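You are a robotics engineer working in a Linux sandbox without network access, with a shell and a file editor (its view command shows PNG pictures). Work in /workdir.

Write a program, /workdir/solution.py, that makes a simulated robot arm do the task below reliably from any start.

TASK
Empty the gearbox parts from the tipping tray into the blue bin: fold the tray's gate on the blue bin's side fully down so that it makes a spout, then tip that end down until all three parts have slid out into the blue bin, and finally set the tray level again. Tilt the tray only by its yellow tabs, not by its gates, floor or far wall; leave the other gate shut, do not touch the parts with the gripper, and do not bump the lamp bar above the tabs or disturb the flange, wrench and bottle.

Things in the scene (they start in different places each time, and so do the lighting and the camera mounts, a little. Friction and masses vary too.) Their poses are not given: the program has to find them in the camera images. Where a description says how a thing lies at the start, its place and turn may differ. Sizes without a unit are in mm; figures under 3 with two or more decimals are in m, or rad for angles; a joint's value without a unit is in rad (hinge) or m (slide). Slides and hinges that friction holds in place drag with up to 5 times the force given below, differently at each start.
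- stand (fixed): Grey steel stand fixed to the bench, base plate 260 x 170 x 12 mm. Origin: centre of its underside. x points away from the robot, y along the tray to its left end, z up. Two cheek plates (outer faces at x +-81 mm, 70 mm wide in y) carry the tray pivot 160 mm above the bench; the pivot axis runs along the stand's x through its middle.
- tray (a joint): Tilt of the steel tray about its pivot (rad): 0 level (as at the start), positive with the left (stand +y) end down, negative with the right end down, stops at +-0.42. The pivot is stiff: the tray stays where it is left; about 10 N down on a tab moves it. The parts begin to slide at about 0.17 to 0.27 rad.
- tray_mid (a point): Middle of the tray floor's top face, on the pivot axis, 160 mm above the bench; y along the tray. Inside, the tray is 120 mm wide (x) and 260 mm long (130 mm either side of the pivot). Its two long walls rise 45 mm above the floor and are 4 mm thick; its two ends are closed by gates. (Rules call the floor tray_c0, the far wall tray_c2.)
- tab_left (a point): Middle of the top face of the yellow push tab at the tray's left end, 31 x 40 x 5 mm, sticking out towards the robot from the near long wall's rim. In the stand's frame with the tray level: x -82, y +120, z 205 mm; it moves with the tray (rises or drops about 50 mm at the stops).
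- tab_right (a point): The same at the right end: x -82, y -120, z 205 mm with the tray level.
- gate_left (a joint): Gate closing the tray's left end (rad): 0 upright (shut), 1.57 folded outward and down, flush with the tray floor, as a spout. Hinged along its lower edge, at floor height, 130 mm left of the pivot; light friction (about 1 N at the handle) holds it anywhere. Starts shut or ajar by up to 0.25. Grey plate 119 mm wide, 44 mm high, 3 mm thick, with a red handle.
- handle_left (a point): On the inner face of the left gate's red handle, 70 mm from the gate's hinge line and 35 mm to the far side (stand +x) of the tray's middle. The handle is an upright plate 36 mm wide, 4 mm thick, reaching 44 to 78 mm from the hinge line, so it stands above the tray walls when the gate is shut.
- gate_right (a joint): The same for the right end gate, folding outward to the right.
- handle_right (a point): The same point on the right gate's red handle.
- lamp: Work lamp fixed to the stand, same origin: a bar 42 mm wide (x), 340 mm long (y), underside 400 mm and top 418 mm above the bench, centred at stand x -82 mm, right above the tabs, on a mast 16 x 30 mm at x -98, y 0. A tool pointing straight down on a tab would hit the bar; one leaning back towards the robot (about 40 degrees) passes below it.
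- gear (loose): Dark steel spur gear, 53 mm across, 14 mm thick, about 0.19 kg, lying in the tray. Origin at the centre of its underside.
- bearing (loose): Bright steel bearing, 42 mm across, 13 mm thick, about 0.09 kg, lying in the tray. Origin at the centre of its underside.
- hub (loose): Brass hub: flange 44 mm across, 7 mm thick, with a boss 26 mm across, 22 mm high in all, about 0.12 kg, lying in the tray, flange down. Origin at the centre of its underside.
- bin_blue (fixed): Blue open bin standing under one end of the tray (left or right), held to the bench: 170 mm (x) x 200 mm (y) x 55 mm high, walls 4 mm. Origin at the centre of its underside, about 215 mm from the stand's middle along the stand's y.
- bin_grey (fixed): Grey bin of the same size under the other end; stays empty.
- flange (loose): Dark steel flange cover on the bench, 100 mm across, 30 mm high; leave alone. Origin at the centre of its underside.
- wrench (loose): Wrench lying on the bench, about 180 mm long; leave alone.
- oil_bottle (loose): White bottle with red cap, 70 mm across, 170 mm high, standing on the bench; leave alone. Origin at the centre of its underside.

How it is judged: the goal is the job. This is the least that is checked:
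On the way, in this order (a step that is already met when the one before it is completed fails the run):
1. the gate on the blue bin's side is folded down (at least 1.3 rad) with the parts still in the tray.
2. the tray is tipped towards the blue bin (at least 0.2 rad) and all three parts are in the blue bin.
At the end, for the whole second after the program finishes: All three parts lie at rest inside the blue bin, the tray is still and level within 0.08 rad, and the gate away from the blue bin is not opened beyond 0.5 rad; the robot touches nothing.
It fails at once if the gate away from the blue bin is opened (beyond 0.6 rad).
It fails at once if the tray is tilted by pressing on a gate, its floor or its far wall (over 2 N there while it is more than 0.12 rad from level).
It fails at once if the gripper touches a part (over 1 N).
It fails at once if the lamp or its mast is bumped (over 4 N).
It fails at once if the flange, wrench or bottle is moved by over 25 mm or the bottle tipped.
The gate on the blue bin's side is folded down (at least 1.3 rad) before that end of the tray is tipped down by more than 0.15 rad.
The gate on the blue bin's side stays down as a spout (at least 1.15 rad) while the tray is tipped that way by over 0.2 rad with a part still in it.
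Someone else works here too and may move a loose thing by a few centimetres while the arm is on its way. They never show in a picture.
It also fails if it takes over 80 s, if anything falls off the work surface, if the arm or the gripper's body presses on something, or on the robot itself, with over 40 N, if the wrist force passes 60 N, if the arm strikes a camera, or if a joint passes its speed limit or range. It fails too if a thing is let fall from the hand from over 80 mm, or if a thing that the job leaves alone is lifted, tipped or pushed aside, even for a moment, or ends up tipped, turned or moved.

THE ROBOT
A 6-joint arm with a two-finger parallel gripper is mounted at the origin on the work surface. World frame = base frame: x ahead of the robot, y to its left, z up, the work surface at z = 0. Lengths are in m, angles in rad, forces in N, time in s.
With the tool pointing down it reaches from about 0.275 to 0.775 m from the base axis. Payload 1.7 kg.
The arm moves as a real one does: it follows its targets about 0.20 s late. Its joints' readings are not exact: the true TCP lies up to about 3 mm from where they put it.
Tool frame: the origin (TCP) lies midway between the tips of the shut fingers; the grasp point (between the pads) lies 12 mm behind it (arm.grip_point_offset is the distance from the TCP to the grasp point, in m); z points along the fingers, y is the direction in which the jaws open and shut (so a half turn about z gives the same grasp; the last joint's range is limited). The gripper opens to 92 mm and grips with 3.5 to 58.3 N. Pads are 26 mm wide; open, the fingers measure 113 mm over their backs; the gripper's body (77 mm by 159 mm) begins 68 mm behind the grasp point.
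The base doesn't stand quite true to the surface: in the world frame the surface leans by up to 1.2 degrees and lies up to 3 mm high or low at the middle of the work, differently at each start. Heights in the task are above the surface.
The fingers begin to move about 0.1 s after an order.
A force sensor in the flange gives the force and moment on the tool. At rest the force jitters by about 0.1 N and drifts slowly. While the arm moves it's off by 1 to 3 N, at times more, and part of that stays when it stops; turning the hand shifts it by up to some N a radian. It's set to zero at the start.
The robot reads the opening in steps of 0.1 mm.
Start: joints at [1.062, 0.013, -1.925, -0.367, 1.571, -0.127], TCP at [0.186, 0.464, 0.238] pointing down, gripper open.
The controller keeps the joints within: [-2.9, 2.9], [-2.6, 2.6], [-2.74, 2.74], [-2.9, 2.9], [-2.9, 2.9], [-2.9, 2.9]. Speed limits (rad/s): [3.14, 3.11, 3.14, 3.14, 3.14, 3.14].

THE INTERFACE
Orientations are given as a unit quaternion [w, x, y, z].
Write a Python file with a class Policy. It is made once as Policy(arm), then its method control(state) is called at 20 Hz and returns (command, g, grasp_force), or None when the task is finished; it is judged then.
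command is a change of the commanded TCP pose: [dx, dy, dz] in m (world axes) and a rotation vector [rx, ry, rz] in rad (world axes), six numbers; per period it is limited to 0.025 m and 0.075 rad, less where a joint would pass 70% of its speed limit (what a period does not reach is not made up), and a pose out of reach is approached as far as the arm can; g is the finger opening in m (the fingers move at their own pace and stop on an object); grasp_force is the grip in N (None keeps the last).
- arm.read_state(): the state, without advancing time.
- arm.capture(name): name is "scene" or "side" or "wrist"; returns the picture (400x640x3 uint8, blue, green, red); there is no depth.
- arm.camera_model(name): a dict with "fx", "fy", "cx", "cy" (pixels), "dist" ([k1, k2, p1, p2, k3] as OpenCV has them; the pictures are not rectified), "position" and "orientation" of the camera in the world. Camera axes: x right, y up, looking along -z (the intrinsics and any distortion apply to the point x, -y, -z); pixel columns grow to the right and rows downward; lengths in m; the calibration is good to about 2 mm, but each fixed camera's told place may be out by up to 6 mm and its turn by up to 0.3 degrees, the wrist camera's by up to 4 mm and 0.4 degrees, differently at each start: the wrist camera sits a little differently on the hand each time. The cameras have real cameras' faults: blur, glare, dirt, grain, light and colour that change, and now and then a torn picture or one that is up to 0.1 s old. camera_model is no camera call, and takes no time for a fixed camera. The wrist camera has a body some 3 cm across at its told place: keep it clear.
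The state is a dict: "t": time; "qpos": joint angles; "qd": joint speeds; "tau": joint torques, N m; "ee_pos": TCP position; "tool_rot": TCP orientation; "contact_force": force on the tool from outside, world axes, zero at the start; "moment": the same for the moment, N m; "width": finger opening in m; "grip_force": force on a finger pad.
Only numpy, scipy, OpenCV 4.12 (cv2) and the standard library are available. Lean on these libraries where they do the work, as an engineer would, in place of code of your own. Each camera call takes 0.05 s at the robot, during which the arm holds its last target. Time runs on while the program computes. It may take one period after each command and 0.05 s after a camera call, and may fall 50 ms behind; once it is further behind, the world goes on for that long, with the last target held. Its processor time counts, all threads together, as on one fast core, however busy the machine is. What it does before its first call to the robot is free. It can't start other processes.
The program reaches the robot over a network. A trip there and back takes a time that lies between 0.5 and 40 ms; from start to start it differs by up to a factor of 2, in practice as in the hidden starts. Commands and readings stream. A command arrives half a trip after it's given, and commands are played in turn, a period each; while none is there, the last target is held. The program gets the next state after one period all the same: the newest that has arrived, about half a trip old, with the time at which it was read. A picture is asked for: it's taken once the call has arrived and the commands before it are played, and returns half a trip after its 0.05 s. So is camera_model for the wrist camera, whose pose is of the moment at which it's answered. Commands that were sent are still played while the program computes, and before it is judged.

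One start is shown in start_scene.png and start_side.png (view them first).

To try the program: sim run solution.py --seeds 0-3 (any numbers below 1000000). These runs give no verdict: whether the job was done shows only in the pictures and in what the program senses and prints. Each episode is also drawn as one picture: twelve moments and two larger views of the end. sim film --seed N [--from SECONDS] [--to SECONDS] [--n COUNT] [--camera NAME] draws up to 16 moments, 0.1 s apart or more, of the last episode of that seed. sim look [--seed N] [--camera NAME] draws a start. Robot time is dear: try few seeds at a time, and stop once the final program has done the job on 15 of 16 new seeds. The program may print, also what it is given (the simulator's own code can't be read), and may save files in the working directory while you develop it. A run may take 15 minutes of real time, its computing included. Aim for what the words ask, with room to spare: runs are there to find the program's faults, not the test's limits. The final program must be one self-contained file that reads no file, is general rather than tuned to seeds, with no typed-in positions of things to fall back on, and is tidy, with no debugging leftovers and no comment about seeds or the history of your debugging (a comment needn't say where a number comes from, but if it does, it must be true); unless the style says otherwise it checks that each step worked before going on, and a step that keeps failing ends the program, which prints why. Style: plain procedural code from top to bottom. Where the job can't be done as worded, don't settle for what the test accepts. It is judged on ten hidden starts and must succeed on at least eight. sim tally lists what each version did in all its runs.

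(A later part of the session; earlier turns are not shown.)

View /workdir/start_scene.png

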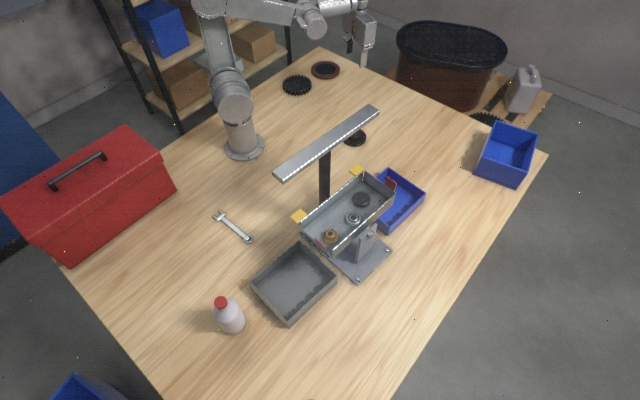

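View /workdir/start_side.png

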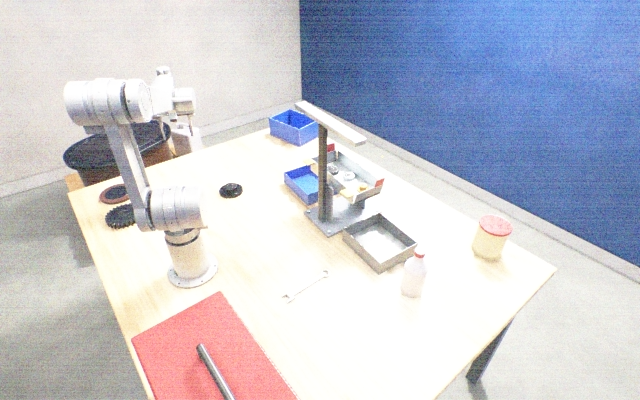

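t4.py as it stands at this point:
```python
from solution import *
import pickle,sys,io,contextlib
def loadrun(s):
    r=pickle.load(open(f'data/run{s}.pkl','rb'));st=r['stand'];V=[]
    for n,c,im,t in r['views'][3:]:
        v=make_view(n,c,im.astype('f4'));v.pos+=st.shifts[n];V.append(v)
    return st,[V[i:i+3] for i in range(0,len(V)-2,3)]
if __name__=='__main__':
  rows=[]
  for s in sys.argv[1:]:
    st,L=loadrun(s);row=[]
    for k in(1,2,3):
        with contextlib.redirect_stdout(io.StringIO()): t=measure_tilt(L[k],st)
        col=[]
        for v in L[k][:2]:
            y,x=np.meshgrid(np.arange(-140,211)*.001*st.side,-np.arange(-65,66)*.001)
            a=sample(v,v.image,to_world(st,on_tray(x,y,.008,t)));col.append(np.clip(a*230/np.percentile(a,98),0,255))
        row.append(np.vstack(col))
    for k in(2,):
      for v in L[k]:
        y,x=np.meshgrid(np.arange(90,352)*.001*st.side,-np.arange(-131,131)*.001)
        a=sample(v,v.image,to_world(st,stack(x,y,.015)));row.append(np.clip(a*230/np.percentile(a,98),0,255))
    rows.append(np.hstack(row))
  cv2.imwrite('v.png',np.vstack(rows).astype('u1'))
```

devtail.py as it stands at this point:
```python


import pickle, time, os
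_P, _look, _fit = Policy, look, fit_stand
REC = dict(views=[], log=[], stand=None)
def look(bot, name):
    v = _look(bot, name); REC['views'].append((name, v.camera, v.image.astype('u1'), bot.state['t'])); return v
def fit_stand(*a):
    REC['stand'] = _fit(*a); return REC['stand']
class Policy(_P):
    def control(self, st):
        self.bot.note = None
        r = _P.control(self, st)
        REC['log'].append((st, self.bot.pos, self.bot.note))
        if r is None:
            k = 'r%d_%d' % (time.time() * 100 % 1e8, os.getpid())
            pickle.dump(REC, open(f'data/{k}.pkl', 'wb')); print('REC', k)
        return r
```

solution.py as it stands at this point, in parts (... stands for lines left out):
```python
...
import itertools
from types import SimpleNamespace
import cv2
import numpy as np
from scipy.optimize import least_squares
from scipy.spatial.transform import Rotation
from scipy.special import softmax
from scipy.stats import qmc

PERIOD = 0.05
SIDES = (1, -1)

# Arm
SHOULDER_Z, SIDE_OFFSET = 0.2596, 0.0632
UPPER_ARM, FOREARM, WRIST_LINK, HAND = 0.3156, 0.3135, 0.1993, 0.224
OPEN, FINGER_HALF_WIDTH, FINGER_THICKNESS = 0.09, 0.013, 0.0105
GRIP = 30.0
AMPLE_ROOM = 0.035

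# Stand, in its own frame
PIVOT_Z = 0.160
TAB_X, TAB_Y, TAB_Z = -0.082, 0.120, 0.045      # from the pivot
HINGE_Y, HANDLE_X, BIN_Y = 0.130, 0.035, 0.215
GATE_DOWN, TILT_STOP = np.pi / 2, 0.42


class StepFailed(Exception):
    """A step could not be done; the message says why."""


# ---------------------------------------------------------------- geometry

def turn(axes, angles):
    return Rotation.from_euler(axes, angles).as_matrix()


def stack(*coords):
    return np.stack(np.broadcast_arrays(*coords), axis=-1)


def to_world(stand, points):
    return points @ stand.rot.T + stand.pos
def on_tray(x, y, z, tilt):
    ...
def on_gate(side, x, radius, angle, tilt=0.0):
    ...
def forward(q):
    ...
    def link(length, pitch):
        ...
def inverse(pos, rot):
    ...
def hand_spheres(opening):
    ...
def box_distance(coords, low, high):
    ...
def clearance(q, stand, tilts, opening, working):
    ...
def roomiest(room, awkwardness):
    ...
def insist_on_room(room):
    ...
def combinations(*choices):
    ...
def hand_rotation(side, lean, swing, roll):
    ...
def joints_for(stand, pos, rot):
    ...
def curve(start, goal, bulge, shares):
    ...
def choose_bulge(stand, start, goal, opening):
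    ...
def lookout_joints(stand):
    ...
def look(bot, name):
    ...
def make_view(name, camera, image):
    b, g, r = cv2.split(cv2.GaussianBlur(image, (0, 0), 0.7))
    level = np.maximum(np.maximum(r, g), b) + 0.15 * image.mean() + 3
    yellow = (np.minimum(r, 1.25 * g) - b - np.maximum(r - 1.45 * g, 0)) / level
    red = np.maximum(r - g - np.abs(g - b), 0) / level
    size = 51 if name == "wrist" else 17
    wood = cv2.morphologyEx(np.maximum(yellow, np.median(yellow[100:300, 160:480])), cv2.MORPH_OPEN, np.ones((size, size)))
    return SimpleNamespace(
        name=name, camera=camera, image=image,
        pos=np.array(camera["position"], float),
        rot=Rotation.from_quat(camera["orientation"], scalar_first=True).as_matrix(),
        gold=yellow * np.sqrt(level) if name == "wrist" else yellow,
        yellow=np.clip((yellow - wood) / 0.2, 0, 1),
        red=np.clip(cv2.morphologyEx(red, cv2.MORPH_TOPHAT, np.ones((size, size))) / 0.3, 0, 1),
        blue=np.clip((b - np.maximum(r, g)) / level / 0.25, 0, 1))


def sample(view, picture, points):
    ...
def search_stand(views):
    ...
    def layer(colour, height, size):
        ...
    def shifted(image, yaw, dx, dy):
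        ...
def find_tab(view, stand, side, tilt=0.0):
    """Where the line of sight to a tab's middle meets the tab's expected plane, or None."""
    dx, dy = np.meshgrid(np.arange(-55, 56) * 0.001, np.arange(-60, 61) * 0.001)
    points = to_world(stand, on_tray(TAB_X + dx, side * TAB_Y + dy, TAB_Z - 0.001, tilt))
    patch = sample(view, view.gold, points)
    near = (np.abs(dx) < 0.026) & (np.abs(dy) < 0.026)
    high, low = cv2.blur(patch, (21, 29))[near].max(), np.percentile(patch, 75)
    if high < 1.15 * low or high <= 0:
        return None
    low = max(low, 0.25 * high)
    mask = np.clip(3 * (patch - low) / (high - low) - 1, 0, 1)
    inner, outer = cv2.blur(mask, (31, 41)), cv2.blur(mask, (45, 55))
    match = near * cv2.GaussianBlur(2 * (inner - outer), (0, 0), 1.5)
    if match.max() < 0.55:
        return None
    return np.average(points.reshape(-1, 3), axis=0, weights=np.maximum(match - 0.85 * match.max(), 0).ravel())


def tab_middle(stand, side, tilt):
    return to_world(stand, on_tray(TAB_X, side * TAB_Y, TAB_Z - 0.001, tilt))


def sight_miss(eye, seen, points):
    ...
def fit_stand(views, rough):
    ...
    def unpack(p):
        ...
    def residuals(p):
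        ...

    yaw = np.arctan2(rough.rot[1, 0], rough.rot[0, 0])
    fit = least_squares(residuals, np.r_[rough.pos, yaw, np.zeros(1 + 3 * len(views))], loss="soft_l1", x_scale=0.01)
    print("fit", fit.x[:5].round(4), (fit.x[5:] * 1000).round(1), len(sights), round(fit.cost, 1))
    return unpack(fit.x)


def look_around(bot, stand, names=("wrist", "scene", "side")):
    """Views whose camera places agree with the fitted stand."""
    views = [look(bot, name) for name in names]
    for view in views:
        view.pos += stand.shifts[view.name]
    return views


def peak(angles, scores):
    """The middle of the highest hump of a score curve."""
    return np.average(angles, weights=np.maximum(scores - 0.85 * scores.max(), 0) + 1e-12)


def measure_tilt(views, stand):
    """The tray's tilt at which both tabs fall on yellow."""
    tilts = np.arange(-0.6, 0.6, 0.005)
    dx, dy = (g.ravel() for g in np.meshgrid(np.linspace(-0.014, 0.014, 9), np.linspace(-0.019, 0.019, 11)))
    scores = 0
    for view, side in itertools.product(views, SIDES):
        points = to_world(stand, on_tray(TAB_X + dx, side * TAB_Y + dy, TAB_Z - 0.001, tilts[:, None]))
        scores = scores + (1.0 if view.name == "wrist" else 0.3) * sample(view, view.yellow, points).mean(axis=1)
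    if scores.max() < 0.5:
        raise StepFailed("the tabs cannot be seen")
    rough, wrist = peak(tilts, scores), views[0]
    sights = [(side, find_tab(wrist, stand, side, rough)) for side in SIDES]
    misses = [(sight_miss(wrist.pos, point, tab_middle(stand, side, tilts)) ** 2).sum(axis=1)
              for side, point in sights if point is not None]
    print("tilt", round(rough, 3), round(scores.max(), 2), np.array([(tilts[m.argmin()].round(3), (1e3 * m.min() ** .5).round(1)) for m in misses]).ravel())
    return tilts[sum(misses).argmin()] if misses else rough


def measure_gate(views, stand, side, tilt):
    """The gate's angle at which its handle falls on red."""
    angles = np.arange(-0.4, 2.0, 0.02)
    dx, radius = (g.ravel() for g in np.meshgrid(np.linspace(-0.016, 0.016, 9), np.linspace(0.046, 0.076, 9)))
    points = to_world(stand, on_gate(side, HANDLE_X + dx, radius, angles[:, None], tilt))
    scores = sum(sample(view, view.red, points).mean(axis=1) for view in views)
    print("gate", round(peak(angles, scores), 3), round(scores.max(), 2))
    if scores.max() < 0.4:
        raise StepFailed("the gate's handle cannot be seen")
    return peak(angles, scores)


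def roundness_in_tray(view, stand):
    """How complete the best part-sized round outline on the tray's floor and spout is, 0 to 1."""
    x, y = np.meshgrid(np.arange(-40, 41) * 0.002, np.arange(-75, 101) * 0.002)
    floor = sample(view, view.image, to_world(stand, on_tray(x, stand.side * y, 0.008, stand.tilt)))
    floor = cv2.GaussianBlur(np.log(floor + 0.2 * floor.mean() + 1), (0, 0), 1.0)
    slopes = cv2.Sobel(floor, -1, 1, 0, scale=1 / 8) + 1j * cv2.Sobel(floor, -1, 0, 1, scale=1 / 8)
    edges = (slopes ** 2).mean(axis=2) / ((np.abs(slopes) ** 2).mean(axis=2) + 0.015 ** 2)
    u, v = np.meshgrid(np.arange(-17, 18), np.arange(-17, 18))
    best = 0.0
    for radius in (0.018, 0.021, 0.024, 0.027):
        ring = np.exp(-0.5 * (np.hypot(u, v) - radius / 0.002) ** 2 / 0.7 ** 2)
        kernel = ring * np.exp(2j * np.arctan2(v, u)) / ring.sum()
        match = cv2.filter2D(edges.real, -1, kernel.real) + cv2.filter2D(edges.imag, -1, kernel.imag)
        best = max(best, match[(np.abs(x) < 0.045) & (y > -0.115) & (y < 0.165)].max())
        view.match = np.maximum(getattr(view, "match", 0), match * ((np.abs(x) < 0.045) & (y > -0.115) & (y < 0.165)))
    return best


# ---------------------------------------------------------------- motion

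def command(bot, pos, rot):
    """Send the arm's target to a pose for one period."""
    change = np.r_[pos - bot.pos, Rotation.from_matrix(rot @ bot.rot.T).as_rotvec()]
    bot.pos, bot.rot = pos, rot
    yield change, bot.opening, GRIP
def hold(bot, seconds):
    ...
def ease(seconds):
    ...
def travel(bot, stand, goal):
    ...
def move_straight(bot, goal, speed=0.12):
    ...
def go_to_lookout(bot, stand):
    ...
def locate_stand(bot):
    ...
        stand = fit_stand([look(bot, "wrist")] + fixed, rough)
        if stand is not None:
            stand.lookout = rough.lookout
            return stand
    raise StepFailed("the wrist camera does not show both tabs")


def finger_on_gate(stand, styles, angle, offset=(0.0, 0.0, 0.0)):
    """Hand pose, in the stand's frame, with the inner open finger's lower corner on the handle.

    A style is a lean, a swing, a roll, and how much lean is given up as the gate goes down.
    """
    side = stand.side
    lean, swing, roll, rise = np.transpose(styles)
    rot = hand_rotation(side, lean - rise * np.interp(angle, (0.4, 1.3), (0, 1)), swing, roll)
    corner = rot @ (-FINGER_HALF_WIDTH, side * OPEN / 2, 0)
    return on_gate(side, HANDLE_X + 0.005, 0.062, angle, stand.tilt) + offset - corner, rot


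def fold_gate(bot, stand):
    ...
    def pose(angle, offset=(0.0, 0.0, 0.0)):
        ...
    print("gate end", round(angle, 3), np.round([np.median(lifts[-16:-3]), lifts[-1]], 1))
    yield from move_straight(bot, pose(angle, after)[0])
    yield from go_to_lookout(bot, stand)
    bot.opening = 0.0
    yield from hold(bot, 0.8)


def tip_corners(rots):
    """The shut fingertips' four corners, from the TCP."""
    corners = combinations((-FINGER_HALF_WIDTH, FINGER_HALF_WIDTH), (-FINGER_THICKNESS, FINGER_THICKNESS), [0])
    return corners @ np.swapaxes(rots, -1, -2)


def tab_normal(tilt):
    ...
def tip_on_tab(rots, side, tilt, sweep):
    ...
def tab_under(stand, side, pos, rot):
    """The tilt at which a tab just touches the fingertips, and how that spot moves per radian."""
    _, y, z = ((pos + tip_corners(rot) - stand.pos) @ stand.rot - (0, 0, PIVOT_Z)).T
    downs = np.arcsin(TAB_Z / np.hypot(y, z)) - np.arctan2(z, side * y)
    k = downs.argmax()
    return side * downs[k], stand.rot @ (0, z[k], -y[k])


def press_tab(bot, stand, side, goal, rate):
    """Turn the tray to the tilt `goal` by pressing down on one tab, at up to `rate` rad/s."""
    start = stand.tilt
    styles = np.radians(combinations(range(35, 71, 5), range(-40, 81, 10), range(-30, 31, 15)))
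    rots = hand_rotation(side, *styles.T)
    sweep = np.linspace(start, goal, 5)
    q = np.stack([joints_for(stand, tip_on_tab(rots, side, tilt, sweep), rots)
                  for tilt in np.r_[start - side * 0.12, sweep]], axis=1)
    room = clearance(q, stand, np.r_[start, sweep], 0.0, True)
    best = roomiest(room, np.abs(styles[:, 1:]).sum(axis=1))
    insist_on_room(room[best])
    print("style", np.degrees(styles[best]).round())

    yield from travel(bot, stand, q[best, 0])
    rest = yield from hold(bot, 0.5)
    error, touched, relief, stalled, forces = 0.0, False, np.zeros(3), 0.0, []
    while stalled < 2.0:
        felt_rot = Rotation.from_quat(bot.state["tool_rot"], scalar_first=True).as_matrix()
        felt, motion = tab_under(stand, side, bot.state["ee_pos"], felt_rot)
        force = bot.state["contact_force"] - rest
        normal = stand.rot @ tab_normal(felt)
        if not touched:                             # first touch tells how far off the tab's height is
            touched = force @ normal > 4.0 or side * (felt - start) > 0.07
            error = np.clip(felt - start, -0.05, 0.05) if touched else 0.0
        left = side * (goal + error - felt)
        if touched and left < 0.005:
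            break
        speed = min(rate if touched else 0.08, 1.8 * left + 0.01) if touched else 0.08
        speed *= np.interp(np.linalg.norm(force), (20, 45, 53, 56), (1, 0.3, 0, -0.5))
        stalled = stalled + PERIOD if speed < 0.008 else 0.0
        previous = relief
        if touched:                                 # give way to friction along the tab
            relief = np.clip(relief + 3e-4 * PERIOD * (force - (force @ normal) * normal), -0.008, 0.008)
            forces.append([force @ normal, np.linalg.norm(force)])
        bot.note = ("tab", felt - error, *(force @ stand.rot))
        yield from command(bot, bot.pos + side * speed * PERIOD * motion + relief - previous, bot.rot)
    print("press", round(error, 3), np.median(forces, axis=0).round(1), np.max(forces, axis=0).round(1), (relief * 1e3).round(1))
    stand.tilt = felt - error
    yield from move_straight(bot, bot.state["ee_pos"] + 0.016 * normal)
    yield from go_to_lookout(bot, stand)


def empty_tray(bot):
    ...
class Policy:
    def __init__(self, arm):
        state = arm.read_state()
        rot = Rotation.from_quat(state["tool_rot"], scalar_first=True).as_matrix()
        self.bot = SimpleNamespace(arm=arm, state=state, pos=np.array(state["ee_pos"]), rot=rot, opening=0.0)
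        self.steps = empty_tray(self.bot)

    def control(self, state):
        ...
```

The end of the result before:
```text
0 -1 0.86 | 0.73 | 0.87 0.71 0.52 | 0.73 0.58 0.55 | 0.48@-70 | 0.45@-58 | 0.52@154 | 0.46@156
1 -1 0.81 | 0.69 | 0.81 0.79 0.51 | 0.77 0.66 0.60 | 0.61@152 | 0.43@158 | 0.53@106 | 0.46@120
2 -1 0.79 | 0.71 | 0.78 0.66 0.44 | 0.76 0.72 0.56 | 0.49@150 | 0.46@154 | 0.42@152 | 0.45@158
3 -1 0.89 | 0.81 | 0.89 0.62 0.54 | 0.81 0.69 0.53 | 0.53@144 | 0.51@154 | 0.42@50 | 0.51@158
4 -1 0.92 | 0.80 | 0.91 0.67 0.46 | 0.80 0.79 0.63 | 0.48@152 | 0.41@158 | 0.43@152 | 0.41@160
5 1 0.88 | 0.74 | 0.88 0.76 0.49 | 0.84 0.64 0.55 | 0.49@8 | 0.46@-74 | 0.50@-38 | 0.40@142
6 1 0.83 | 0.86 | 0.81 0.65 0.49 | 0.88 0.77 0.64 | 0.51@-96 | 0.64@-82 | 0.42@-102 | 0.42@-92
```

```bash
cd /workdir; cat > t6.py <<'E'
from t4 import *
x, y = np.meshgrid(np.arange(-40, 41) * 0.002, np.arange(-75, 101) * 0.002)
ok=(np.abs(x) < 0.045) & (y > -0.115) & (y < 0.165)
def rd(view,stand,eps,mode,sig):
    floor = sample(view, view.image, to_world(stand, on_tray(x, stand.side * y, 0.008, stand.tilt)))
    floor = cv2.GaussianBlur(np.log(floor + 0.2 * floor.mean() + 1), (0, 0), sig)
    slopes = cv2.Sobel(floor, -1, 1, 0, scale=1 / 8) + 1j * cv2.Sobel(floor, -1, 0, 1, scale=1 / 8)
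    edges = (slopes ** 2).mean(axis=2) / ((np.abs(slopes) ** 2).mean(axis=2) + eps ** 2)
    u, v = np.meshgrid(np.arange(-17, 18), np.arange(-17, 18));out=0
    for radius in (0.012,0.016,0.02, 0.024, 0.027):
        ring = np.exp(-0.5 * (np.hypot(u, v) - radius / 0.002) ** 2 / 0.9 ** 2);Q=[]
        for a,b in((1,1),(1,-1),(-1,1),(-1,-1)):
            k=ring*np.maximum(a*u,0)*np.maximum(b*v,0)
            Q.append(cv2.filter2D(edges.imag,-1,a*b*k/k.sum()))
        Q=np.sort(Q,0);out=np.maximum(out,[Q[0],Q[1],Q.mean(0),Q[:2].mean(0)][mode])
    return out*ok
D=[]
for s in sys.argv[1:]:
    st,L=loadrun(s)
    for k,V in enumerate(L):
        with contextlib.redirect_stdout(io.StringIO()): t=measure_tilt(V,st)
        D.append((s,k,V,SimpleNamespace(**{**vars(st),'tilt':t})))
for eps in(.01,.025):
 for sig in(1.,1.5):
  for mode in range(4):
    P=[];N=[]
    for s,k,V,st in D:
        m=np.maximum(*[rd(v,st,eps,mode,sig) for v in V[:2]])
        if k>=2:N.append(m.max());continue
        for _ in range(3):
            i=np.unravel_index(m.argmax(),m.shape);P.append(m[i]);cv2.circle(m,(int(i[1]),int(i[0])),18,0,-1)
    print(eps,sig,mode,np.sort(P)[[0,1,2,3,4,len(P)//2]].round(2),np.sort(N)[-4:].round(2))
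E
python3 t6.py 0 1 2 3 4 5 6
```

```text
0.01 1.0 0 [0.28 0.3  0.34 0.43 0.43 0.53] [0.35 0.35 0.36 0.47]
0.01 1.0 1 [0.52 0.58 0.59 0.59 0.59 0.7 ] [0.5  0.54 0.58 0.75]
0.01 1.0 2 [0.53 0.54 0.55 0.57 0.58 0.65] [0.46 0.49 0.5  0.59]
0.01 1.0 3 [0.37 0.38 0.39 0.45 0.46 0.57] [0.36 0.37 0.37 0.47]
0.01 1.5 0 [0.3  0.31 0.38 0.43 0.43 0.58] [0.36 0.36 0.37 0.51]
0.01 1.5 1 [0.57 0.58 0.6  0.61 0.63 0.7 ] [0.57 0.58 0.63 0.73]
0.01 1.5 2 [0.54 0.54 0.54 0.55 0.56 0.68] [0.52 0.52 0.57 0.62]
0.01 1.5 3 [0.35 0.39 0.4  0.44 0.45 0.6 ] [0.38 0.39 0.45 0.52]
0.025 1.0 0 [0.17 0.2  0.23 0.24 0.3  0.43] [0.26 0.26 0.29 0.31]
0.025 1.0 1 [0.44 0.45 0.48 0.49 0.49 0.58] [0.4  0.42 0.49 0.59]
0.025 1.0 2 [0.42 0.43 0.47 0.49 0.5  0.54] [0.41 0.43 0.43 0.44]
0.025 1.0 3 [0.32 0.33 0.33 0.34 0.34 0.46] [0.28 0.3  0.32 0.35]
0.025 1.5 0 [0.21 0.23 0.23 0.26 0.26 0.44] [0.28 0.3  0.33 0.33]
0.025 1.5 1 [0.46 0.46 0.48 0.48 0.48 0.61] [0.43 0.47 0.53 0.54]
0.025 1.5 2 [0.37 0.38 0.47 0.47 0.49 0.56] [0.41 0.46 0.49 0.49]
0.025 1.5 3 [0.31 0.32 0.32 0.32 0.33 0.46] [0.3  0.35 0.36 0.38]
```

```bash
cd /workdir; python3 - <<'E'
s=open('solution.py').read()
a=s.index("def roundness_in_tray");b=s.index("# ---------------------------------------------------------------- motion")
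s=s[:a]+'''def bare_floor(view, stand, x, y):
    """Which points of the floor and spout (y towards the spout) a view shows free of the stand's own edges."""
    eye = (view.pos - stand.pos) @ stand.rot
    eye_x, eye_y, eye_z = on_tray(*(eye - (0, 0, PIVOT_Z)), -stand.tilt) - (0, 0, PIVOT_Z)
    at_rim = x + (eye_x - x) * 0.04 / eye_z
    at_handle = y + (stand.side * eye_y - y) * 0.075 / eye_z
    points = on_tray(x, stand.side * y, 0.0, stand.tilt)
    share = (-0.098 - x) / (eye[0] - x)
    at_mast = points[..., 1] + share * (eye[1] - points[..., 1])
    return ((np.abs(x) < 0.054) & (np.abs(at_rim) < 0.056) & (np.minimum(y, at_handle) > -0.122) & (y < 0.167)
            & (np.abs(y - HINGE_Y) > 0.007) & ((share < 0) | (np.abs(at_mast) > 0.023)))


def roundness_in_tray(view, stand):
    """How complete the best part-sized round outline on the tray's floor and spout is, 0 to 1."""
    x, y = np.meshgrid(np.arange(-40, 41) * 0.002, np.arange(-75, 101) * 0.002)
    floor = sample(view, view.image, to_world(stand, on_tray(x, stand.side * y, 0.005, stand.tilt)))
    floor = cv2.GaussianBlur(np.log(floor + 0.2 * floor.mean() + 1), (0, 0), 1.0)
    slopes = cv2.Sobel(floor, -1, 1, 0, scale=1 / 8) + 1j * cv2.Sobel(floor, -1, 0, 1, scale=1 / 8)
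    edges = (slopes ** 2).mean(axis=2) / ((np.abs(slopes) ** 2).mean(axis=2) + EPS ** 2)
    bare = bare_floor(view, stand, x, y).astype(float)
    edges *= bare
    u, v = np.meshgrid(np.arange(-17, 18), np.arange(-17, 18))
    best = 0.0
    view.match = 0
    view.dbg = (floor, bare)
    for radius in (0.012, 0.018, 0.021, 0.024, 0.027):
        ring = np.exp(-0.5 * (np.hypot(u, v) - radius / 0.002) ** 2 / 0.8 ** 2)
        ring /= ring.sum()
        kernel = ring * np.exp(2j * np.arctan2(v, u))
        match = cv2.filter2D(edges.real, -1, kernel.real) + cv2.filter2D(edges.imag, -1, kernel.imag)
        match /= np.maximum(cv2.filter2D(bare, -1, ring), FL)
        best = max(best, match.max())
        view.match = np.maximum(view.match, match)
    return best
EPS=.02;FL=.7


'''+s[b:]
open('solution.py','w').write(s)
E
cat > t6.py <<'E'
from t4 import *
import solution as S
D=[]
for s in sys.argv[1:]:
    st,L=loadrun(s)
    for k,V in enumerate(L):
        with contextlib.redirect_stdout(io.StringIO()): t=measure_tilt(V,st)
        D.append((s,k,V,SimpleNamespace(**{**vars(st),'tilt':t})))
for S.EPS in(.012,.02,.035):
 for S.FL in(.6,.8,1):
    P=[];N=[]
    for s,k,V,st in D:
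        for v in V[:2]:roundness_in_tray(v,st)
        m=np.maximum(*[v.match for v in V[:2]])
        if k>=2:N.append(m.max());continue
        for _ in range(3):
            i=np.unravel_index(m.argmax(),m.shape);P.append(m[i]);cv2.circle(m,(int(i[1]),int(i[0])),18,0,-1)
    print(S.EPS,S.FL,np.sort(P)[[0,1,2,3,4,len(P)//2]].round(2),np.sort(N)[-4:].round(2))
T=[]
for s,k,V,st in D:
  if k in(1,2):
    for v in V[:2]:
        f,b=v.dbg;f=np.exp(f);T.append((np.clip(f/f.max()*255,0,255)*np.dstack([.3+.7*b,.3+.7*b,1+0*b])).astype('u1'))
n=len(T)//2
cv2.imwrite('v.png',cv2.resize(np.vstack([np.hstack(T[:n]),np.hstack(T[n:])]),None,fx=1.6,fy=1.6))
E
python3 t6.py 0 1 2 3 4 5 6
```

View /workdir/v.png

```text
0.012 0.6 [0.6  0.6  0.6  0.63 0.69 0.79] [0.55 0.55 0.58 0.6 ]
0.012 0.8 [0.6  0.6  0.6  0.63 0.64 0.79] [0.52 0.55 0.55 0.6 ]
0.012 1 [0.6  0.6  0.6  0.63 0.63 0.76] [0.49 0.54 0.55 0.6 ]
0.02 0.6 [0.52 0.53 0.57 0.57 0.58 0.74] [0.47 0.49 0.49 0.53]
0.02 0.8 [0.5  0.51 0.57 0.57 0.58 0.74] [0.4  0.45 0.47 0.49]
0.02 1 [0.5  0.51 0.57 0.57 0.57 0.71] [0.39 0.43 0.47 0.49]
0.035 0.6 [0.46 0.47 0.48 0.49 0.49 0.63] [0.35 0.37 0.37 0.44]
0.035 0.8 [0.42 0.46 0.47 0.48 0.48 0.62] [0.3  0.31 0.33 0.37]
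0.035 1 [0.42 0.42 0.43 0.46 0.48 0.61] [0.3  0.3  0.3  0.37]
```

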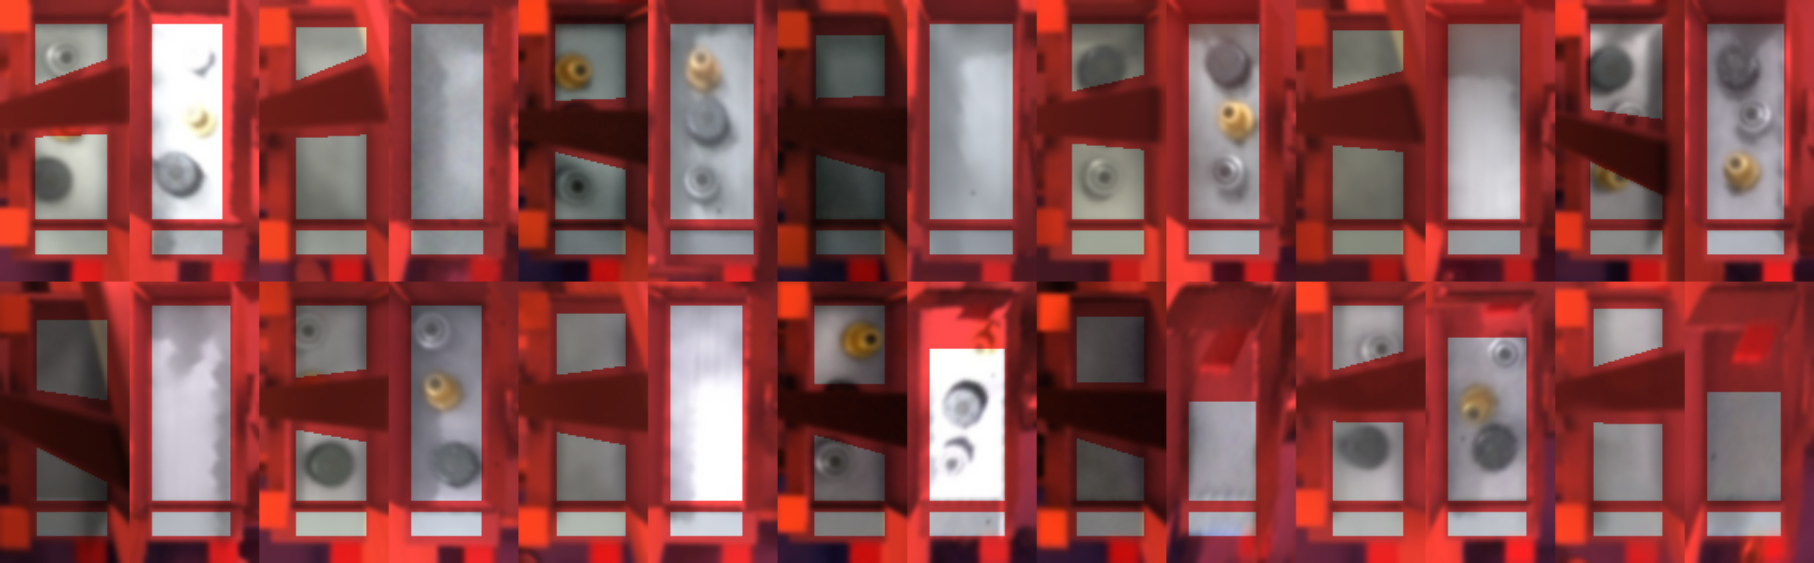

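```bash
cd /workdir; python3 - <<'E'
import re
s=open('solution.py').read()
s=s.replace("EPS ** 2","0.035 ** 2").replace("ring), FL)","ring), 0.8)").replace("EPS=.02;FL=.7\n","")
s=s.replace("    view.match = 0\n    view.dbg = (floor, bare)\n","").replace("        view.match = np.maximum(view.match, match)\n","")
s=re.sub(r'^ *print\("(room|style|coarse|fit|tilt|gate|gate end|press)".*\n','',s,flags=re.M)
s=s.replace('''def look_around(bot, stand, names=("wrist", "scene", "side")):
    """Views whose camera places agree with the fitted stand."""
    views = [look(bot, name) for name in names]
    for view in views:
        view.pos += stand.shifts[view.name]
    return views


''','')
a=s.index("def measure_tilt");b=s.index("def measure_gate")
s=s[:a]+'''def measure_tilt(views, stand):
    """The tray's tilt: roughly from yellow in all views, then finely from the first (wrist) view."""
    tilts = np.arange(-0.6, 0.6, 0.004)
    dx, dy = combinations(np.linspace(-0.014, 0.014, 9), np.linspace(-0.019, 0.019, 11)).T
    scores = 0
    for view, side in itertools.product(views, SIDES):
        points = to_world(stand, on_tray(TAB_X + dx, side * TAB_Y + dy, TAB_SEEN_Z, tilts[:, None]))
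        scores += (1.0 if view.name == "wrist" else 0.3) * sample(view, view.yellow, points).mean(axis=1)
    if scores.max() < 0.5:
        raise StepFailed("the tabs cannot be seen")
    rough, wrist = peak(tilts, scores), views[0]
    sights = [(side, find_tab(wrist, stand, side, rough)) for side in SIDES]
    misses = [(sight_miss(wrist.pos, point, tab_middle(stand, side, tilts)) ** 2).sum(axis=1)
              for side, point in sights if point is not None]
    return tilts[sum(misses).argmin()] if misses else rough


'''+s[b:]
a=s.index("def measure_gate");b=s.index("def bare_floor")
s=s[:a]+'''def measure_gate(views, stand):
    """The angle of the blue side's gate at which its handle falls on red."""
    angles = np.arange(-0.4, 2.0, 0.02)
    dx, radius = combinations(np.linspace(-0.016, 0.016, 9), np.linspace(0.046, 0.076, 9)).T
    points = to_world(stand, on_gate(stand.side, HANDLE_X + dx, radius, angles[:, None], stand.tilt))
    scores = sum(sample(view, view.red, points).mean(axis=1) for view in views)
    if scores.max() < 0.4:
        raise StepFailed("the gate's handle cannot be seen")
    return peak(angles, scores)


'''+s[b:]
s=s.replace("TAB_Z - 0.001","TAB_SEEN_Z").replace("HINGE_Y, HANDLE_X, BIN_Y =","TAB_SEEN_Z = TAB_Z - 0.001                      # a tab's outline includes its edges\nHINGE_Y, HANDLE_X, BIN_Y =")
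s=s.replace("GATE_DOWN, TILT_STOP = np.pi / 2, 0.42","GATE_DOWN = np.pi / 2\nPOURING_TILT = 0.40                             # just short of the tray's stop")
s=s.replace("PERIOD = 0.05\n","PERIOD = 0.05\nLAST_PRESS_AT, LAST_POUR_AT = 67.0, 50.0        # latest starts that still end within 80 s\n")
a=s.index("def finger_on_gate");b=s.index("def tip_corners")
s=s[:a]+'''def survey(bot, stand):
    """Look from all cameras, with their places corrected, and bring the tray's tilt up to date."""
    views = [look(bot, name) for name in ("wrist", "scene", "side")]
    for view in views:
        view.pos += stand.shifts[view.name]
    stand.tilt = measure_tilt(views, stand)
    return views


def finger_on_gate(stand, styles, angle, offset=(0.0, 0.0, 0.0)):
    """Hand pose, in the stand's frame, with the inner open finger's lower corner on the handle.

    A style is a lean, a swing, a roll, and how much lean is given up as the gate goes down.
    Negative angles lead straight into the tray. The corner creeps outwards along the handle,
    so that friction on it lifts that end of the tray rather than pressing it down.
    """
    side = stand.side
    lean, swing, roll, rise = np.transpose(styles)
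    share = 0.5 - 0.5 * np.cos(np.interp(angle, (0.2, 1.35), (0, np.pi)))
    rot = hand_rotation(side, lean - rise * share, swing, roll)
    radius = np.interp(angle, (0.0, GATE_DOWN), (0.060, 0.068))
    spot = on_gate(side, HANDLE_X + 0.004, radius, np.maximum(angle, 0), stand.tilt)
    spot = spot + stack(0.0, side * radius * np.minimum(angle, 0), 0.0) + offset
    return spot - rot @ (-FINGER_HALF_WIDTH, side * OPEN / 2, 0), rot


def sweep_gate(bot, stand, beyond):
    """Straddle the handle with the open jaws and sweep it out and down with the inner finger.

    The sweep ends when the gate's stop is felt, or else `beyond` rad past where it should be.
    """
    before, after = (-0.06, 0.0, 0.008), (0.0, stand.side * 0.01, 0.03)
    styles = np.radians(combinations(range(50, 76, 5), range(0, 41, 10), range(0, 46, 15), (0, 10, 20)))
    firsts = -0.17 - 0.42 * np.tan(styles[:, 1]) - 0.16 * np.sin(styles[:, 2])    # clear of a shut gate
    poses = ([finger_on_gate(stand, styles, firsts, before), finger_on_gate(stand, styles, firsts)]
             + [finger_on_gate(stand, styles, angle) for angle in np.linspace(0, GATE_DOWN + 0.05, 6)]
             + [finger_on_gate(stand, styles, GATE_DOWN, after)])
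    q = np.stack([joints_for(stand, *pose) for pose in poses], axis=1)
    room = clearance(q, stand, np.full(len(poses), stand.tilt), OPEN, True)
    best = roomiest(room, styles[:, 1:].sum(axis=1))
    insist_on_room(room[best])

    def pose(angle, offset=(0.0, 0.0, 0.0)):
        pos, rot = finger_on_gate(stand, styles[best], angle, offset)
        return to_world(stand, pos), stand.rot @ rot

    bot.opening = OPEN
    angle, lifts = firsts[best], []
    yield from travel(bot, stand, q[best, 0])
    yield from move_straight(bot, pose(angle)[0])
    rest = yield from hold(bot, 0.4)
    while angle < GATE_DOWN + beyond:
        angle += PERIOD * np.interp(angle, (1.0, 1.35), (0.55, 0.13))
        yield from command(bot, *pose(angle))
        force = bot.state["contact_force"] - rest
        lifts.append(force[2])
        at_stop = angle > 1.5 and min(lifts[-2:]) > np.median(lifts[-16:-4]) + 1.3
        if at_stop or np.linalg.norm(force) > 20:
            break
    yield from move_straight(bot, pose(angle, after)[0])
    yield from travel(bot, stand, stand.lookout)
    bot.opening = 0.0
    yield from hold(bot, 0.8)


def fold_gate(bot, stand):
    for beyond in (0.08, 0.14):
        yield from sweep_gate(bot, stand, beyond)
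        angle = measure_gate(survey(bot, stand), stand)
        if angle > 1.42:
            print(f"Gate down at {angle:.2f} rad, tray at {stand.tilt:+.3f} rad.")
            return
    raise StepFailed(f"the gate will not fold past {angle:.2f} rad")


'''+s[b:]
a=s.index("def press_tab");b=s.index("class Policy")
s=s[:a]+'''def press_tab(bot, stand, goal, rate):
    """Turn the tray to the tilt `goal` by pressing down on a tab, at up to `rate` rad/s."""
    start = stand.tilt
    side = 1 if goal > start else -1
    styles = np.radians(combinations(range(35, 71, 5), range(-40, 81, 10), range(-30, 31, 15)))
    rots = hand_rotation(side, *styles.T)
    sweep = np.linspace(start, goal, 5)
    q = np.stack([joints_for(stand, tip_on_tab(rots, side, tilt, sweep), rots)
                  for tilt in np.r_[start - side * 0.12, sweep]], axis=1)
    room = clearance(q, stand, np.r_[start, sweep], 0.0, True)
    best = roomiest(room, np.abs(styles[:, 1:]).sum(axis=1))
    insist_on_room(room[best])

    yield from travel(bot, stand, q[best, 0])
    rest = yield from hold(bot, 0.5)
    error, relief = None, np.zeros(3)
    deadline = bot.state["t"] + abs(goal - start) / rate + 5.0
    while bot.state["t"] < deadline:
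        tilt, motion = tab_under(stand, side, bot.state["ee_pos"], rotation(bot.state["tool_rot"]))
        force = bot.state["contact_force"] - rest
        normal = stand.rot @ tab_normal(tilt)
        if error is None and (force @ normal > 4.0 or side * (tilt - start) > 0.07):
            error = np.clip(tilt - start, -0.05, 0.05)      # the first touch corrects the tab's height
        speed, previous = 0.08, relief
        if error is not None:
            stand.tilt = tilt - error
            remaining = side * (goal - stand.tilt)
            if remaining < 0.012:
                break
            speed = min(rate, 1.8 * remaining)
            friction = force - (force @ normal) * normal    # give way to it, to keep the force low
            relief = np.clip(relief + 3e-4 * PERIOD * friction, -0.006, 0.006)
        speed *= np.interp(np.linalg.norm(force), (20, 45, 53, 56), (1, 0.3, 0, -0.5))
        yield from command(bot, bot.pos + side * speed * PERIOD * motion + relief - previous, bot.rot)
    yield from move_straight(bot, bot.state["ee_pos"] + 0.016 * normal)
    yield from go_to_lookout(bot, stand)


def set_tilt(bot, stand, goal, tolerance, rate):
    """Press until the cameras show the tray at `goal`; returns the views that did."""
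    for _ in range(3):
        if bot.state["t"] > LAST_PRESS_AT:
            break
        yield from press_tab(bot, stand, goal, rate)
        views = survey(bot, stand)
        if abs(stand.tilt - goal) < tolerance:
            print(f"Tray set to {stand.tilt:+.3f} rad.")
            return views
    raise StepFailed(f"the tray is at {stand.tilt:+.2f} rad and could not be set to {goal:+.2f} rad")


def empty_tray(bot):
    stand = yield from locate_stand(bot)
    print(f"The blue bin is on the {'left' if stand.side > 0 else 'right'}.")
    yield from fold_gate(bot, stand)
    for _ in range(2):
        wrist, scene, _ = yield from set_tilt(bot, stand, stand.side * POURING_TILT, 0.07, 0.09)
        is_empty = max(roundness_in_tray(view, stand) for view in (wrist, scene)) < 0.41
        yield from set_tilt(bot, stand, 0.0, 0.04, 0.15)
        if is_empty:
            print("Done: the tray is empty and level.")
            return
        if bot.state["t"] > LAST_POUR_AT:
            break
    raise StepFailed("a part still seems to be in the tray, which has been set level again")


'''+s[b:]
s=s.replace('''def stack(''','''def rotation(quaternion):
    return Rotation.from_quat(quaternion, scalar_first=True).as_matrix()


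def stack(''')
s=s.replace('Rotation.from_quat(camera["orientation"], scalar_first=True).as_matrix()','rotation(camera["orientation"])')
s=s.replace('''        rot = Rotation.from_quat(state["tool_rot"], scalar_first=True).as_matrix()
        self.bot = SimpleNamespace(arm=arm, state=state, pos=np.array(state["ee_pos"]), rot=rot, opening=0.0)
''','''        self.bot = SimpleNamespace(arm=arm, state=state, pos=np.array(state["ee_pos"]),
                                   rot=rotation(state["tool_rot"]), opening=0.0)
''')
open('solution.py','w').write(s)
E
cat > devtail.py <<'E'


import pickle, time, os
_P, _look, _fit, _round, _room, _ss = Policy, look, fit_stand, roundness_in_tray, insist_on_room, search_stand
REC = dict(views=[], log=[], stand=None, rooms=[], round=[], end=[])
def look(bot, name):
    v = _look(bot, name); REC['views'].append((name, v.camera, v.image.astype('u1'), bot.state['t'])); return v
def fit_stand(*a):
    REC['stand'] = _fit(*a); return REC['stand']
def roundness_in_tray(*a):
    r = _round(*a); REC['round'].append(round(float(r), 2)); return r
def insist_on_room(r):
    REC['rooms'].append(int(r.min() * 1e3)); _room(r)
class Policy(_P):
    def control(self, st):
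        r = _P.control(self, st)
        note = None; g = self.steps
        while g is not None and g.gi_frame is not None:
            L = g.gi_frame.f_locals
            if g.__name__ == 'sweep_gate' and 'force' in L and g.gi_yieldfrom.__name__ == 'command':
                note = ('gate', L['angle'], *(L['force'] @ L['stand'].rot)); REC['gs'] = np.degrees(L['styles'][L['best']]).round(); REC['ge'] = round(float(L['angle']), 3)
            if g.__name__ == 'press_tab' and 'force' in L and g.gi_yieldfrom.__name__ == 'command':
                note = ('tab', L['tilt'], *(L['force'] @ L['stand'].rot)); REC['e%d' % L['side']] = L['error'] and round(float(L['error']), 3)
            g = g.gi_yieldfrom
        REC['log'].append((st, self.bot.pos, note))
        if r is None:
            REC['end'] = [(self.bot.arm.capture('wrist'), self.bot.arm.capture('scene')) for _ in range(6)]
            s = REC['stand']
            print(s and s.pos.round(3), s and s.rot[1, 0].round(2), {k: v for k, v in REC.items() if k not in ('views', 'log', 'stand', 'end')})
            k = 'r%d_%d' % (time.time() * 100 % 1e8, os.getpid())
            pickle.dump(REC, open(f'data/{k}.pkl', 'wb')); print('REC', k)
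        return r
E
cat > t2.py <<'E'
import numpy as np,re,time,sys
src=open('solution.py').read()
exec(src)
rooms=[]
def insist_on_room(r): rooms.append(int(r.min()*1e3))
def drive(g,bot):
    n=0
    for c in g:
        n+=1;assert np.linalg.norm(c[0][:3])<.024 and np.linalg.norm(c[0][3:])<.072,c
        q=Rotation.from_matrix(bot.rot).as_quat(scalar_first=True);bot.state.update(t=bot.state['t']+.05,ee_pos=bot.pos,tool_rot=q);Q.append(inverse(bot.pos,bot.rot));TL.append(st.tilt)
        assert np.abs(forward(Q[-1]).pos-bot.pos).max()<1e-6
    return n*.05
rng=np.random.default_rng(0)
cases=[(x,y,w) for x in(.51,.66) for y in(-.12,0,.12) for w in(-.22,.22)]+[tuple(np.round(rng.uniform((.51,-.12,-.22),(.66,.12,.22)),3)) for _ in range(int(sys.argv[1]))]
for x,y,w in cases:
  for side in(1,-1):
    st=SimpleNamespace(pos=np.array([x,y,0]),rot=turn('z',w),side=side,tilt=0.);st.lookout=lookout_joints(st)
    q0=np.array([1.062,.013,-1.925,-.367,1.571,-.127]);f=forward(q0);rooms.clear();Q=[];TL=[]
    bot=SimpleNamespace(state={'contact_force':np.zeros(3),'t':0},pos=f.pos,rot=f.rot,opening=0)
    T=[drive(g,bot) for g in(go_to_lookout(bot,st),sweep_gate(bot,st,.08),press_tab(bot,st,side*.4,.09),press_tab(bot,st,0,.15))]
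    Q=np.array(Q);F=forward(Q)
    if min(rooms)<18 or sum(T)>48:print(x,y,w,side,rooms,np.round(T),'dq',(np.abs(np.diff(Q,axis=0)).max()*20).round(1),Q.min(0).round(2),Q.max(0).round(2),'tcp',F.pos.min(0).round(2),F.pos.max(0).round(2))
    ALL=np.vstack([globals().get('ALL',Q),Q])
F=forward(ALL);print(ALL.min(0).round(2),ALL.max(0).round(2));
for k in('pos','wrist','joint4','elbow'):print(k,getattr(F,k).min(0).round(2),getattr(F,k).max(0).round(2))
E
OMP_NUM_THREADS=1 python3 t2.py 40
```

```text
0.51 -0.12 0.22 1 [36, 23, -1, 36, 28, 30, 38, 39, 35, 36] [ 3. 18. 12. 12.] dq 125.8 [-1.08 -1.21 -2.61 -2.65  0.23 -2.49] [ 1.92  0.71 -0.39  3.89  2.5   0.83] tcp [ 0.09 -0.25  0.15] [0.52 0.46 0.87]
0.51 -0.12 0.22 -1 [36, 21, 35, 35, 38, 41, 40, 17, 6, 31] [ 3. 13. 11. 14.] dq 1.5 [-1.15 -1.16 -2.63 -2.23  0.52 -1.26] [ 1.06  0.7  -1.62 -0.23  2.51  0.42] tcp [ 0.19 -0.46  0.14] [0.59 0.46 0.78]
0.51 0.12 -0.22 1 [22, 35, 35, 42, 35, 36, 17, 29, 35] [ 2. 14. 12. 12.] dq 1.5 [-0.99 -1.17 -2.64 -2.07  0.67 -1.95] [ 1.06  0.89 -1.52 -0.19  2.62  0.82] tcp [ 0.19 -0.16  0.15] [0.6  0.46 0.62]
0.51 0.12 -0.22 -1 [13, 8, 35, 35, 35, 39, 36, 35, 37] [ 2. 14. 13. 11.] dq 1.5 [-0.82 -1.16 -2.65 -2.58  0.61 -2.46] [ 1.06  0.79 -1.93 -0.23  2.51  0.73] tcp [ 0.19 -0.28  0.14] [0.51 0.46 0.54]
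0.66 0.12 -0.22 -1 [14, 24, 35, 35, 35, 37, 37, 35, 38] [ 3. 13. 11. 10.] dq 1.5 [-0.56 -0.47 -2.58 -2.51  0.75 -0.43] [ 1.06  1.   -1.67 -0.37  1.71  0.85] tcp [ 0.19 -0.28  0.14] [0.65 0.46 0.5 ]
0.65 0.076 -0.219 -1 [14, 23, 35, 35, 37, 36, 37, 35, 43] [ 3. 13. 11. 10.] dq 1.5 [-0.65 -0.55 -2.62 -2.56  0.8  -0.16] [ 1.06  0.98 -1.78 -0.37  1.76  0.78] tcp [ 0.19 -0.32  0.14] [0.64 0.46 0.52]
0.546 0.09 -0.194 -1 [17, 23, 36, 35, 37, 43, 37, 36, 35] [ 3. 14. 13. 11.] dq 1.5 [-0.92 -1.04 -2.52 -2.6   0.71 -2.51] [ 1.06  0.86 -1.93 -0.23  2.5   0.6 ] tcp [ 0.19 -0.35  0.14] [0.55 0.46 0.53]
0.526 0.031 0.188 -1 [37, 21, 36, 35, 34, 36, 37, 28, 11, 37] [ 3. 14. 13. 13.] dq 1.5 [-1.02 -1.16 -2.58 -2.6   0.9  -0.74] [ 1.06  1.02 -1.9  -0.27  2.54  0.48] tcp [ 0.19 -0.32  0.14] [0.6  0.46 0.7 ]
0.649 0.112 -0.214 -1 [14, 23, 36, 33, 36, 37, 37, 37, 36] [ 3. 13. 11. 10.] dq 1.5 [-0.59 -0.53 -2.61 -2.57  0.76 -0.16] [ 1.06  0.98 -1.73 -0.37  1.71  0.83] tcp [ 0.19 -0.29  0.14] [0.64 0.46 0.52]
[-1.34 -1.33 -2.69 -2.68  0.23 -2.51] [ 1.92  1.2  -0.39  3.89  2.65  1.22]
pos [ 0.09 -0.48  0.14] [0.77 0.48 0.87]
wrist [-0.1  -0.46  0.26] [0.63 0.46 0.77]
joint4 [-0.17 -0.33  0.12] [0.48 0.35 0.79]
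elbow [-0.29 -0.18  0.34] [0.27 0.28 0.58]
```

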